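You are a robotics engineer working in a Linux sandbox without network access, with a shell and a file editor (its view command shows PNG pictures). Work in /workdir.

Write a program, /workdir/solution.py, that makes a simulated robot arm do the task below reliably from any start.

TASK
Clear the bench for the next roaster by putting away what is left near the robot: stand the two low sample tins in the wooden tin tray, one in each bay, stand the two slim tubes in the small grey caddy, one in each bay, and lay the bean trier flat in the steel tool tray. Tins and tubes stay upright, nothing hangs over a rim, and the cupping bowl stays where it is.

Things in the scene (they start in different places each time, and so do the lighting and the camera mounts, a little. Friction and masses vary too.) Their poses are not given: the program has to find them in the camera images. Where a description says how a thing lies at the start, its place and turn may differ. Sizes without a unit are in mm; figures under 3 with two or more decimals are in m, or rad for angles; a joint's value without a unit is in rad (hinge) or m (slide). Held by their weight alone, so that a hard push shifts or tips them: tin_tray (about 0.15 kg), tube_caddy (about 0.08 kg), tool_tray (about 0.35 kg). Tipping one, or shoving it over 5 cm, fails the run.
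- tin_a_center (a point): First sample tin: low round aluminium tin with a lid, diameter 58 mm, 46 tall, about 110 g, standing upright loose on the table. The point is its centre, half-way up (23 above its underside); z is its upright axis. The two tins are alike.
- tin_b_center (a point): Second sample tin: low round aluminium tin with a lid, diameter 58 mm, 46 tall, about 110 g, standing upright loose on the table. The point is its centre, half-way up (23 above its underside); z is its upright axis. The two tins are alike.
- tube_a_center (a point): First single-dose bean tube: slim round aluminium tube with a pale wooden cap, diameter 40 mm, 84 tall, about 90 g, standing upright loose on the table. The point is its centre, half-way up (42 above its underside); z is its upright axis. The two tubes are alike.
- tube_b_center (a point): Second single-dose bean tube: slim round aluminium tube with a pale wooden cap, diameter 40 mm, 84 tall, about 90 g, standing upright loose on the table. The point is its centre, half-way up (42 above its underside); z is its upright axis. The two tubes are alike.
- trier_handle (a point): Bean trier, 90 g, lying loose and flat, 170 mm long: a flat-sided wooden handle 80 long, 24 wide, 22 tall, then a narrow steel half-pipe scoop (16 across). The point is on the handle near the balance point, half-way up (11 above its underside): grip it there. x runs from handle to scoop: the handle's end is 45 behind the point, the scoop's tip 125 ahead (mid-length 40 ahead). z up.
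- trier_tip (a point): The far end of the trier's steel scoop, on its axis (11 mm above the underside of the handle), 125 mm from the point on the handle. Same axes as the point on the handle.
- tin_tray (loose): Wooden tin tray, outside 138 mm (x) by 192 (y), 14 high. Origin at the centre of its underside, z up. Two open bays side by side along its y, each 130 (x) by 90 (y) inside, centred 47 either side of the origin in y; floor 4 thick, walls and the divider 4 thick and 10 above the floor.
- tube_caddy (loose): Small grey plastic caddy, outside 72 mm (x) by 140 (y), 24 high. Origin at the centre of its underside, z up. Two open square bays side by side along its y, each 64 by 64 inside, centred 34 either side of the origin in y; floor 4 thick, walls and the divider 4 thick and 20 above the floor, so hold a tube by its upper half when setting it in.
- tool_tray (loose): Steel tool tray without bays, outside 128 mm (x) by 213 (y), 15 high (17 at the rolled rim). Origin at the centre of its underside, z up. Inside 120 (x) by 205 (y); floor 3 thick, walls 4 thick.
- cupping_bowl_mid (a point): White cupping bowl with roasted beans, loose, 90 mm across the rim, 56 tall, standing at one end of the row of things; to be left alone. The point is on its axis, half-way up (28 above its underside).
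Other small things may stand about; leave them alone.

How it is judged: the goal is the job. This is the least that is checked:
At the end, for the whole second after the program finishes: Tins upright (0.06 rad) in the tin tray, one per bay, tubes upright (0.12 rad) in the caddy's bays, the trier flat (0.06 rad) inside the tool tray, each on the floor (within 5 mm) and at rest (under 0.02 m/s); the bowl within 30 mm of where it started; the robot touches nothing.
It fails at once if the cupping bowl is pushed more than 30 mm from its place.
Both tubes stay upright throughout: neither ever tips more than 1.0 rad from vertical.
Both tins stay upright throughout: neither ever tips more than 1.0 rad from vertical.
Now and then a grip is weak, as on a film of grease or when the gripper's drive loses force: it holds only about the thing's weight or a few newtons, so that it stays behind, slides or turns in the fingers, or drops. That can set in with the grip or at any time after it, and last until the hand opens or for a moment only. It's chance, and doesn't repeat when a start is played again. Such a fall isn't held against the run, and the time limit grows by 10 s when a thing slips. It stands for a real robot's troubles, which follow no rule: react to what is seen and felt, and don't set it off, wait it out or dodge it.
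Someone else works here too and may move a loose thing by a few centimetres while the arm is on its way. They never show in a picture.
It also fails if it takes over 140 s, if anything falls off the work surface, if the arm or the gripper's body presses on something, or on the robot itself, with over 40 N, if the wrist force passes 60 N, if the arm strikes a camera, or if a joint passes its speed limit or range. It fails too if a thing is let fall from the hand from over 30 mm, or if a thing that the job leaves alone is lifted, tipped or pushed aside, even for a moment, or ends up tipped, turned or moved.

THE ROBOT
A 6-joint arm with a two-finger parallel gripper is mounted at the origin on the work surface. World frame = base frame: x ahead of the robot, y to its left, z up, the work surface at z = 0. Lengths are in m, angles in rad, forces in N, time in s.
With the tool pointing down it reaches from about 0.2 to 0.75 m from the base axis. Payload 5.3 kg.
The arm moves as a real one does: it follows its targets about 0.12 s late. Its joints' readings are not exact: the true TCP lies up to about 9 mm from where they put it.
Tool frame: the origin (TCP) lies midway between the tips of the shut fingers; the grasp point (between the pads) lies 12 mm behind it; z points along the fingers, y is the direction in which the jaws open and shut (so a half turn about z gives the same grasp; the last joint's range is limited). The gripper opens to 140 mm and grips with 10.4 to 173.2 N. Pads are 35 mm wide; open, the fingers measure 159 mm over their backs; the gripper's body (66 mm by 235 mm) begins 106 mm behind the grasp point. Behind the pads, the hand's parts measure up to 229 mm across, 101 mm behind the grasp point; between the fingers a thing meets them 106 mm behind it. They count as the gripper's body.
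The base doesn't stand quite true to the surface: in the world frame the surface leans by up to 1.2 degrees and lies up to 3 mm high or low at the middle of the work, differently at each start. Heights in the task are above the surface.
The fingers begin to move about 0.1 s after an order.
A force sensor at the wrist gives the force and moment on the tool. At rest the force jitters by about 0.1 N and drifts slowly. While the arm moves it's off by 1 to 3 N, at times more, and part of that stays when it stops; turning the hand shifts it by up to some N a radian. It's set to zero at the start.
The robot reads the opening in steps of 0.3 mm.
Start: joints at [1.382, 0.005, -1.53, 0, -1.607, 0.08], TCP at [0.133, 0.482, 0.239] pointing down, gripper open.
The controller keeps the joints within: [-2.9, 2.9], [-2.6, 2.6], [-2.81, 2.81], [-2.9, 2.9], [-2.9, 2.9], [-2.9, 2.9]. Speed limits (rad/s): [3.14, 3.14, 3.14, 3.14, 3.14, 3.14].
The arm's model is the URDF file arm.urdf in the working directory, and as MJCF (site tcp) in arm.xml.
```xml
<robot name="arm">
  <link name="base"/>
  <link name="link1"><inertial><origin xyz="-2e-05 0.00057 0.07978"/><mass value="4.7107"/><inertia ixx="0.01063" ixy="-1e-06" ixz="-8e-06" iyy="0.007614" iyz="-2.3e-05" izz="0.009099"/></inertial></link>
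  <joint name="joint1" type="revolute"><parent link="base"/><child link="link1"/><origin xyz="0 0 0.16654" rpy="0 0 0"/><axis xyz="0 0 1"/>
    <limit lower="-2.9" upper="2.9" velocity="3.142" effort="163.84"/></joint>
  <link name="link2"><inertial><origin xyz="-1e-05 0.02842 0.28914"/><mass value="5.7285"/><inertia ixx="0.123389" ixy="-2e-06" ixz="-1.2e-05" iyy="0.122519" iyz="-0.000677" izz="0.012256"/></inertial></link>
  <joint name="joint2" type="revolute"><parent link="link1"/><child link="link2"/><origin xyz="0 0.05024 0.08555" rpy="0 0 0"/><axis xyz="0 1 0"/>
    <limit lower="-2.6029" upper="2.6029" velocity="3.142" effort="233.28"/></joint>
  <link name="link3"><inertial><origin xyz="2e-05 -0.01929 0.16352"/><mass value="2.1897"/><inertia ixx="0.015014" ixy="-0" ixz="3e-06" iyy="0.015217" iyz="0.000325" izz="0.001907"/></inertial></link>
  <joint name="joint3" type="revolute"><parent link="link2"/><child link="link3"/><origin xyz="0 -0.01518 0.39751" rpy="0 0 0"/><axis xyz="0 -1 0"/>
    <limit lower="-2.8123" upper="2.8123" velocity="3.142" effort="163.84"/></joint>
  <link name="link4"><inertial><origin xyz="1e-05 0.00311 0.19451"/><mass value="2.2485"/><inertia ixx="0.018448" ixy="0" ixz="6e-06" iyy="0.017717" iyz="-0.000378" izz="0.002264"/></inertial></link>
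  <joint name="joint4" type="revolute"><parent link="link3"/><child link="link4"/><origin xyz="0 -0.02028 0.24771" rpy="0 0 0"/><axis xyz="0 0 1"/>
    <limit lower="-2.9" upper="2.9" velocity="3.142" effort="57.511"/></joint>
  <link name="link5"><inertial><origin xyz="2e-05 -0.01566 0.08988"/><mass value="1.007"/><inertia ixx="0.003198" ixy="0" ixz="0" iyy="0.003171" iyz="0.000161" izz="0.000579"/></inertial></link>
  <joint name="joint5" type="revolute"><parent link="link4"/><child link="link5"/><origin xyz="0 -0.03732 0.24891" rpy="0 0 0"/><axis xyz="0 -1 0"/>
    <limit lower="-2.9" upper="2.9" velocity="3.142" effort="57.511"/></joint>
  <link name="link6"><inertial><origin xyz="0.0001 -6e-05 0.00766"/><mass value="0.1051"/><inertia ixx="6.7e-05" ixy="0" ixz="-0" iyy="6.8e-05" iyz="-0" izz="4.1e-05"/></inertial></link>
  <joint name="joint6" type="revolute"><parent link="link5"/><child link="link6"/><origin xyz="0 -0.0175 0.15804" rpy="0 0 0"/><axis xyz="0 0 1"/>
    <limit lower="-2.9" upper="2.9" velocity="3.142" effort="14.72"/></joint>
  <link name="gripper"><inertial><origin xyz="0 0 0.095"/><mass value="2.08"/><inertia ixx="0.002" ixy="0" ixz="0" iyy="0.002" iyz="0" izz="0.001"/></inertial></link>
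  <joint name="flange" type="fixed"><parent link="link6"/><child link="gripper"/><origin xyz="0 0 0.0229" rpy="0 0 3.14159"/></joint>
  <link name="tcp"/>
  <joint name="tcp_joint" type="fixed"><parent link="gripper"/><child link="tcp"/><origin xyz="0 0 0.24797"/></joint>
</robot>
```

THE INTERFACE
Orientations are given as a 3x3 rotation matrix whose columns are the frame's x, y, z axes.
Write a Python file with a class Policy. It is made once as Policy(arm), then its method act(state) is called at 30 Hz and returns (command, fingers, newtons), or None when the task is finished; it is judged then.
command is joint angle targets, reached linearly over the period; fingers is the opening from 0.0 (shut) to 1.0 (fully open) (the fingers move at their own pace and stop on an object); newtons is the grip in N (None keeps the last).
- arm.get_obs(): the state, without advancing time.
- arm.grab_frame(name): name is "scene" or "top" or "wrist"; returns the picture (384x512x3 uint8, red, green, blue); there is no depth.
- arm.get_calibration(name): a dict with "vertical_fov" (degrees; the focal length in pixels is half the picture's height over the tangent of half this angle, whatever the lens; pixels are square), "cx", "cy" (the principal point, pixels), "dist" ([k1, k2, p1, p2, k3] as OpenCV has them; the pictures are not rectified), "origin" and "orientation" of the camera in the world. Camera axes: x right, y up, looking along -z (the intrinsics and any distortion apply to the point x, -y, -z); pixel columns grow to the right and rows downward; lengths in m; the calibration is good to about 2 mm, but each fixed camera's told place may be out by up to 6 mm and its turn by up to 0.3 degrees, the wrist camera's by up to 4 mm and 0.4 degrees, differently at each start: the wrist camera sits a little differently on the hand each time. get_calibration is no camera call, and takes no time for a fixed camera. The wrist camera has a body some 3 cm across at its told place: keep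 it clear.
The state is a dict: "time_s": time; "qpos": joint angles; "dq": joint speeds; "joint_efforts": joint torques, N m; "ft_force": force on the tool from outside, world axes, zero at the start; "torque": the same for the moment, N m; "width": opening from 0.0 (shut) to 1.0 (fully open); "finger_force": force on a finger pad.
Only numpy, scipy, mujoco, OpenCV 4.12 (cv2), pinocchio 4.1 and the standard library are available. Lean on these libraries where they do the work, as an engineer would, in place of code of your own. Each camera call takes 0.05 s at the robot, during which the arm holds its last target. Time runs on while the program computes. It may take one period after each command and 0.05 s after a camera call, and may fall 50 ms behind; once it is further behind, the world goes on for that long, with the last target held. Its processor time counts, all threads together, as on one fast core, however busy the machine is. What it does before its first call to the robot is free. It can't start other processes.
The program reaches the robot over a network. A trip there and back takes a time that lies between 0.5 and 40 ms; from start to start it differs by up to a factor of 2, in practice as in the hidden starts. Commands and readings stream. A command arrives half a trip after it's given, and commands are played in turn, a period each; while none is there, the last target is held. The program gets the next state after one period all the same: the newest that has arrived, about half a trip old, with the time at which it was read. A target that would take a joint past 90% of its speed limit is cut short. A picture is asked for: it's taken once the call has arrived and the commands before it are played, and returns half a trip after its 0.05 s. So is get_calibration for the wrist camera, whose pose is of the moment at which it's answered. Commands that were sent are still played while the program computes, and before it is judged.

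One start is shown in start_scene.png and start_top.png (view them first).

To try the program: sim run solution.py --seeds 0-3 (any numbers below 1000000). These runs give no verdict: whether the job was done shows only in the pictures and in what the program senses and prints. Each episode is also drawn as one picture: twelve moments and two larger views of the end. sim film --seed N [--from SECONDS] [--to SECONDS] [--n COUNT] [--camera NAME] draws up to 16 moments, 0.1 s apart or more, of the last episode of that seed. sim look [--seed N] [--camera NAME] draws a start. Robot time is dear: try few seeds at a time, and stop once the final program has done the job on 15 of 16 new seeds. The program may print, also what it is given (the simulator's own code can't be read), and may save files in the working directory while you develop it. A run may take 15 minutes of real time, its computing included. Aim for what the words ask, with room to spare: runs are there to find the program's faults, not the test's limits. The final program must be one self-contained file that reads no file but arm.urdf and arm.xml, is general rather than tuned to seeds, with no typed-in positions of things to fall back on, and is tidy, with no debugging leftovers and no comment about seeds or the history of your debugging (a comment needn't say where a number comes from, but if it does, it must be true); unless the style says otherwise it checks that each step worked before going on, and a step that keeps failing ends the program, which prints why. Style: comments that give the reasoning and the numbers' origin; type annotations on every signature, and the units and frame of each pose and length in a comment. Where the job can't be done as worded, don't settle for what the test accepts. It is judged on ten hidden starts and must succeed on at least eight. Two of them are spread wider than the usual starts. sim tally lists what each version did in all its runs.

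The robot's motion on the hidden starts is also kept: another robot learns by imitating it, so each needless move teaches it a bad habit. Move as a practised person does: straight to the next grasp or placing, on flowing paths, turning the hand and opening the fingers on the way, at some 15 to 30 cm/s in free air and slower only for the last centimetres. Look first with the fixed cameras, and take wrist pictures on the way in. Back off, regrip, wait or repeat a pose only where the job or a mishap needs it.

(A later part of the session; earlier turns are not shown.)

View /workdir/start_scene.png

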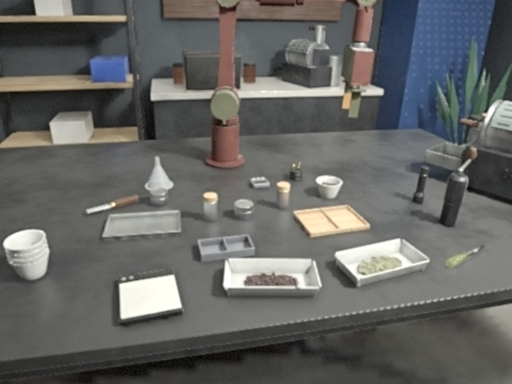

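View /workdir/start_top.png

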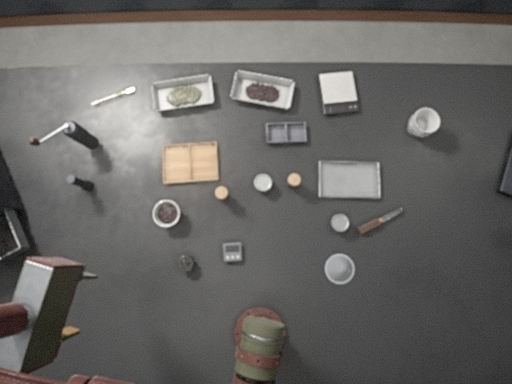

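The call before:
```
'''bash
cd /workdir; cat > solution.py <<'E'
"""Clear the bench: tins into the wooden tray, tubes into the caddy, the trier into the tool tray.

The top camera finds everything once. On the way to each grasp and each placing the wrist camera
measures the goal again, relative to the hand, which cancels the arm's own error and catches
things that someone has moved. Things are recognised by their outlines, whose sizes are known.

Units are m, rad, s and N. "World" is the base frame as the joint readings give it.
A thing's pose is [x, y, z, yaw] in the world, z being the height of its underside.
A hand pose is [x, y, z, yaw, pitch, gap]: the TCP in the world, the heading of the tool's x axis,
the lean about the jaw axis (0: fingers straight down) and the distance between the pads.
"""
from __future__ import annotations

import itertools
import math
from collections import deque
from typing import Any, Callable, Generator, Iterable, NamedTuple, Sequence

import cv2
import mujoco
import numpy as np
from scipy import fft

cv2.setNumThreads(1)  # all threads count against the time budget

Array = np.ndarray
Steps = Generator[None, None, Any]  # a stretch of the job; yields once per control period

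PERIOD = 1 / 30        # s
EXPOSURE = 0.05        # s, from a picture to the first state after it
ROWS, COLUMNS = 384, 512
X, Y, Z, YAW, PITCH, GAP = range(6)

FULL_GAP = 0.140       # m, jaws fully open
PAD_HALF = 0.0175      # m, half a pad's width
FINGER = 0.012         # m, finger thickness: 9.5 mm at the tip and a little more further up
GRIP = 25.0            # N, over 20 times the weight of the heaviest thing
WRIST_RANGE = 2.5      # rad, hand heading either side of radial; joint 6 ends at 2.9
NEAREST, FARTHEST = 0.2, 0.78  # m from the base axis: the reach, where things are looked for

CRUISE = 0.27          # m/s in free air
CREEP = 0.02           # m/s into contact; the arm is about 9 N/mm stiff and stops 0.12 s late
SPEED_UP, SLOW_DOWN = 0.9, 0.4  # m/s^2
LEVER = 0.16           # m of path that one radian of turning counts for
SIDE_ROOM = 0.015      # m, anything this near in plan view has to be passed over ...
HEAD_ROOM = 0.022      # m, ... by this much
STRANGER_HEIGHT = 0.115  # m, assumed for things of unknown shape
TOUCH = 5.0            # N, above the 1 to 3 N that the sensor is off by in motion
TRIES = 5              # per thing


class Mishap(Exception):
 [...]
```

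View /workdir/pics/a.png

```text
0 ['tin tray 0.89', 'tube 0.97', 'tube 0.97', 'tool tray 0.83', 'tin 0.98', 'tin 0.97', 'caddy 0.64', 'bowl 0.68', 'trier 0.74'] [ 0.0868  0.0024 -0.2071] 1.21 0.061 400
1 ['tin tray 0.87', 'tube 0.97', 'tube 0.96', 'tool tray 0.81', 'tin 0.97', 'tin 0.94', 'caddy 0.56', 'bowl 0.69', 'trier 0.63'] [ 0.0868  0.0059 -0.2083] 1.10 0.049 395
2 ['tin tray 0.84', 'tube 0.97', 'tube 0.96', 'tool tray 0.76', 'tin 0.96', 'tin 0.95', 'caddy 0.62', 'bowl 0.77', 'trier 0.61'] [ 0.0879  0.0031 -0.2088] 0.98 0.077 446
3 ['tin tray 0.90', 'tube 0.97', 'tube 0.96', 'tool tray 0.76', 'tin 0.97', 'tin 0.96', 'caddy 0.72', 'bowl 0.76', 'trier 0.57'] [ 0.0847  0.0032 -0.2066] 0.79 0.057 460
4 ['tin tray 0.85', 'tube 0.96', 'tube 0.96', 'tool tray 0.67', 'tin 0.97', 'tin 0.96', 'caddy 0.52', 'bowl 0.74', 'trier 0.73'] [ 0.0845  0.0032 -0.2116] 0.79 0.052 336
5 ['tin tray 0.92', 'tube 0.96', 'tube 0.96', 'tool tray 0.70', 'tin 0.96', 'tin 0.95', 'caddy 0.62', 'bowl 0.82', 'trier 0.68'] [ 0.0824  0.0029 -0.2099] 1.02 0.058 424
6 ['tin tray 0.86', 'tube 0.96', 'tube 0.95', 'tool tray 0.72', 'tin 0.97', 'tin 0.96', 'caddy 0.62', 'bowl 0.77', 'trier 0.62'] [ 0.0855  0.0023 -0.2062] 1.02 0.075 333
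7 ['tin tray 0.88', 'tube 0.97', 'tube 0.97', 'tool tray 0.79', 'tin 0.97', 'tin 0.95', 'caddy 0.69', 'bowl 0.76', 'trier 0.71'] [ 0.0855  0.0044 -0.2083] 0.88 0.054 450
8 ['tin tray 0.92', 'tube 0.96', 'tube 0.95', 'tool tray 0.85', 'tin 0.97', 'tin 0.95', 'caddy 0.62', 'bowl 0.71', 'trier 0.75'] [ 0.0864  0.0051 -0.2081] 0.95 0.073 395
9 ['tin tray 0.91', 'tube 0.97', 'tube 0.96', 'tool tray 0.80', 'tin 0.97', 'tin 0.96', 'caddy 0.66', 'bowl 0.76', 'trier 0.67'] [ 0.0851  0.0022 -0.2079] 0.81 0.059 431
10 ['tin tray 0.91', 'tube 0.97', 'tube 0.96', 'tool tray 0.90', 'tin 0.98', 'tin 0.97', 'caddy 0.62', 'bowl 0.66', 'trier 0.60'] [ 0.0874  0.0058 -0.2106] 1.14 0.064 367
11 ['tin tray 0.88', 'tube 0.95', 'tube 0.89', 'tool tray 0.72', 'tin 0.97', 'tin 0.97', 'caddy 0.63', 'bowl 0.79', 'trier 0.71'] [ 0.0883  0.0025 -0.21  ] 1.25 0.080 352
12 ['tin tray 0.91', 'tube 0.94', 'tube 0.94', 'tool tray 0.78', 'tin 0.97', 'tin 0.97', 'caddy 0.58', 'bowl 0.78', 'trier 0.56'] [ 0.0841  0.0039 -0.2062] 0.76 0.049 379
13 ['tin tray 0.91', 'tube 0.97', 'tube 0.96', 'tool tray 0.81', 'tin 0.97', 'tin 0.97', 'caddy 0.64', 'bowl 0.60', 'trier 0.76'] [ 0.0853  0.0018 -0.2075] 0.73 0.054 389
14 ['tin tray 0.80', 'tube 0.95', 'tube 0.83', 'tool tray 0.85', 'tin 0.97', 'tin 0.97', 'caddy 0.60', 'bowl 0.67', 'trier 0.63'] [ 0.087   0.0028 -0.2079] 0.77 0.051 413
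15 ['tin tray 0.84', 'tube 0.95', 'tube 0.91', 'tool tray 0.79', 'tin 0.97', 'tin 0.93', 'caddy 0.71', 'bowl 0.70', 'trier 0.54'] [ 0.0848  0.007  -0.2071] 0.78 0.050 291
16 ['tin tray 0.86', 'tube 0.97', 'tube 0.95', 'tool tray 0.71', 'tin 0.95', 'tin 0.94', 'caddy 0.61', 'bowl 0.83', 'trier 0.55'] [ 0.0874  0.0043 -0.207 ] 0.82 0.054 364
17 ['tin tray 0.86', 'tube 0.97', 'tube 0.96', 'tool tray 0.79', 'tin 0.96', 'tin 0.95', 'caddy 0.64', 'bowl 0.74', 'trier 0.51'] [ 0.0832  0.0044 -0.206 ] 1.16 0.065 320
18 ['tin tray 0.84', 'tube 0.97', 'tube 0.96', 'tool tray 0.70', 'tin 0.96', 'tin 0.93', 'caddy 0.57', 'bowl 0.78', 'trier 0.73'] [ 0.0875  0.0033 -0.2063] 1.27 0.053 309
19 ['tin tray 0.89', 'tube 0.97', 'tube 0.96', 'tool tray 0.92', 'tin 0.97', 'tin 0.96', 'caddy 0.51', 'bowl 0.67', 'trier 0.51'] [ 0.0863  0.0057 -0.2081] 0.83 0.052 312
20 ['tin tray 0.90', 'tube 0.97', 'tube 0.96', 'tool tray 0.69', 'tin 0.97', 'tin 0.97', 'caddy 0.62', 'bowl 0.77', 'trier 0.61'] [ 0.0851  0.0035 -0.2075] 0.89 0.052 362
21 ['tin tray 0.75', 'tube 0.96', 'tube 0.90', 'tool tray 0.79', 'tin 0.96', 'tin 0.95', 'caddy 0.56', 'bowl 0.58', 'trier 0.64'] [ 0.0843  0.0033 -0.2078] 0.84 0.053 375
22 ['tin tray 0.84', 'tube 0.97', 'tube 0.97', 'tool tray 0.77', 'tin 0.97', 'tin 0.96', 'caddy 0.67', 'bowl 0.78', 'trier 0.65'] [ 0.0868  0.003  -0.2101] 0.84 0.050 461
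23 ['tin tray 0.89', 'tube 0.96', 'tube 0.96', 'tool tray 0.84', 'tin 0.97', 'tin 0.97', 'caddy 0.60', 'bowl 0.69', 'trier 0.65'] [ 0.0864  0.0034 -0.2062] 0.81 0.047 436
```

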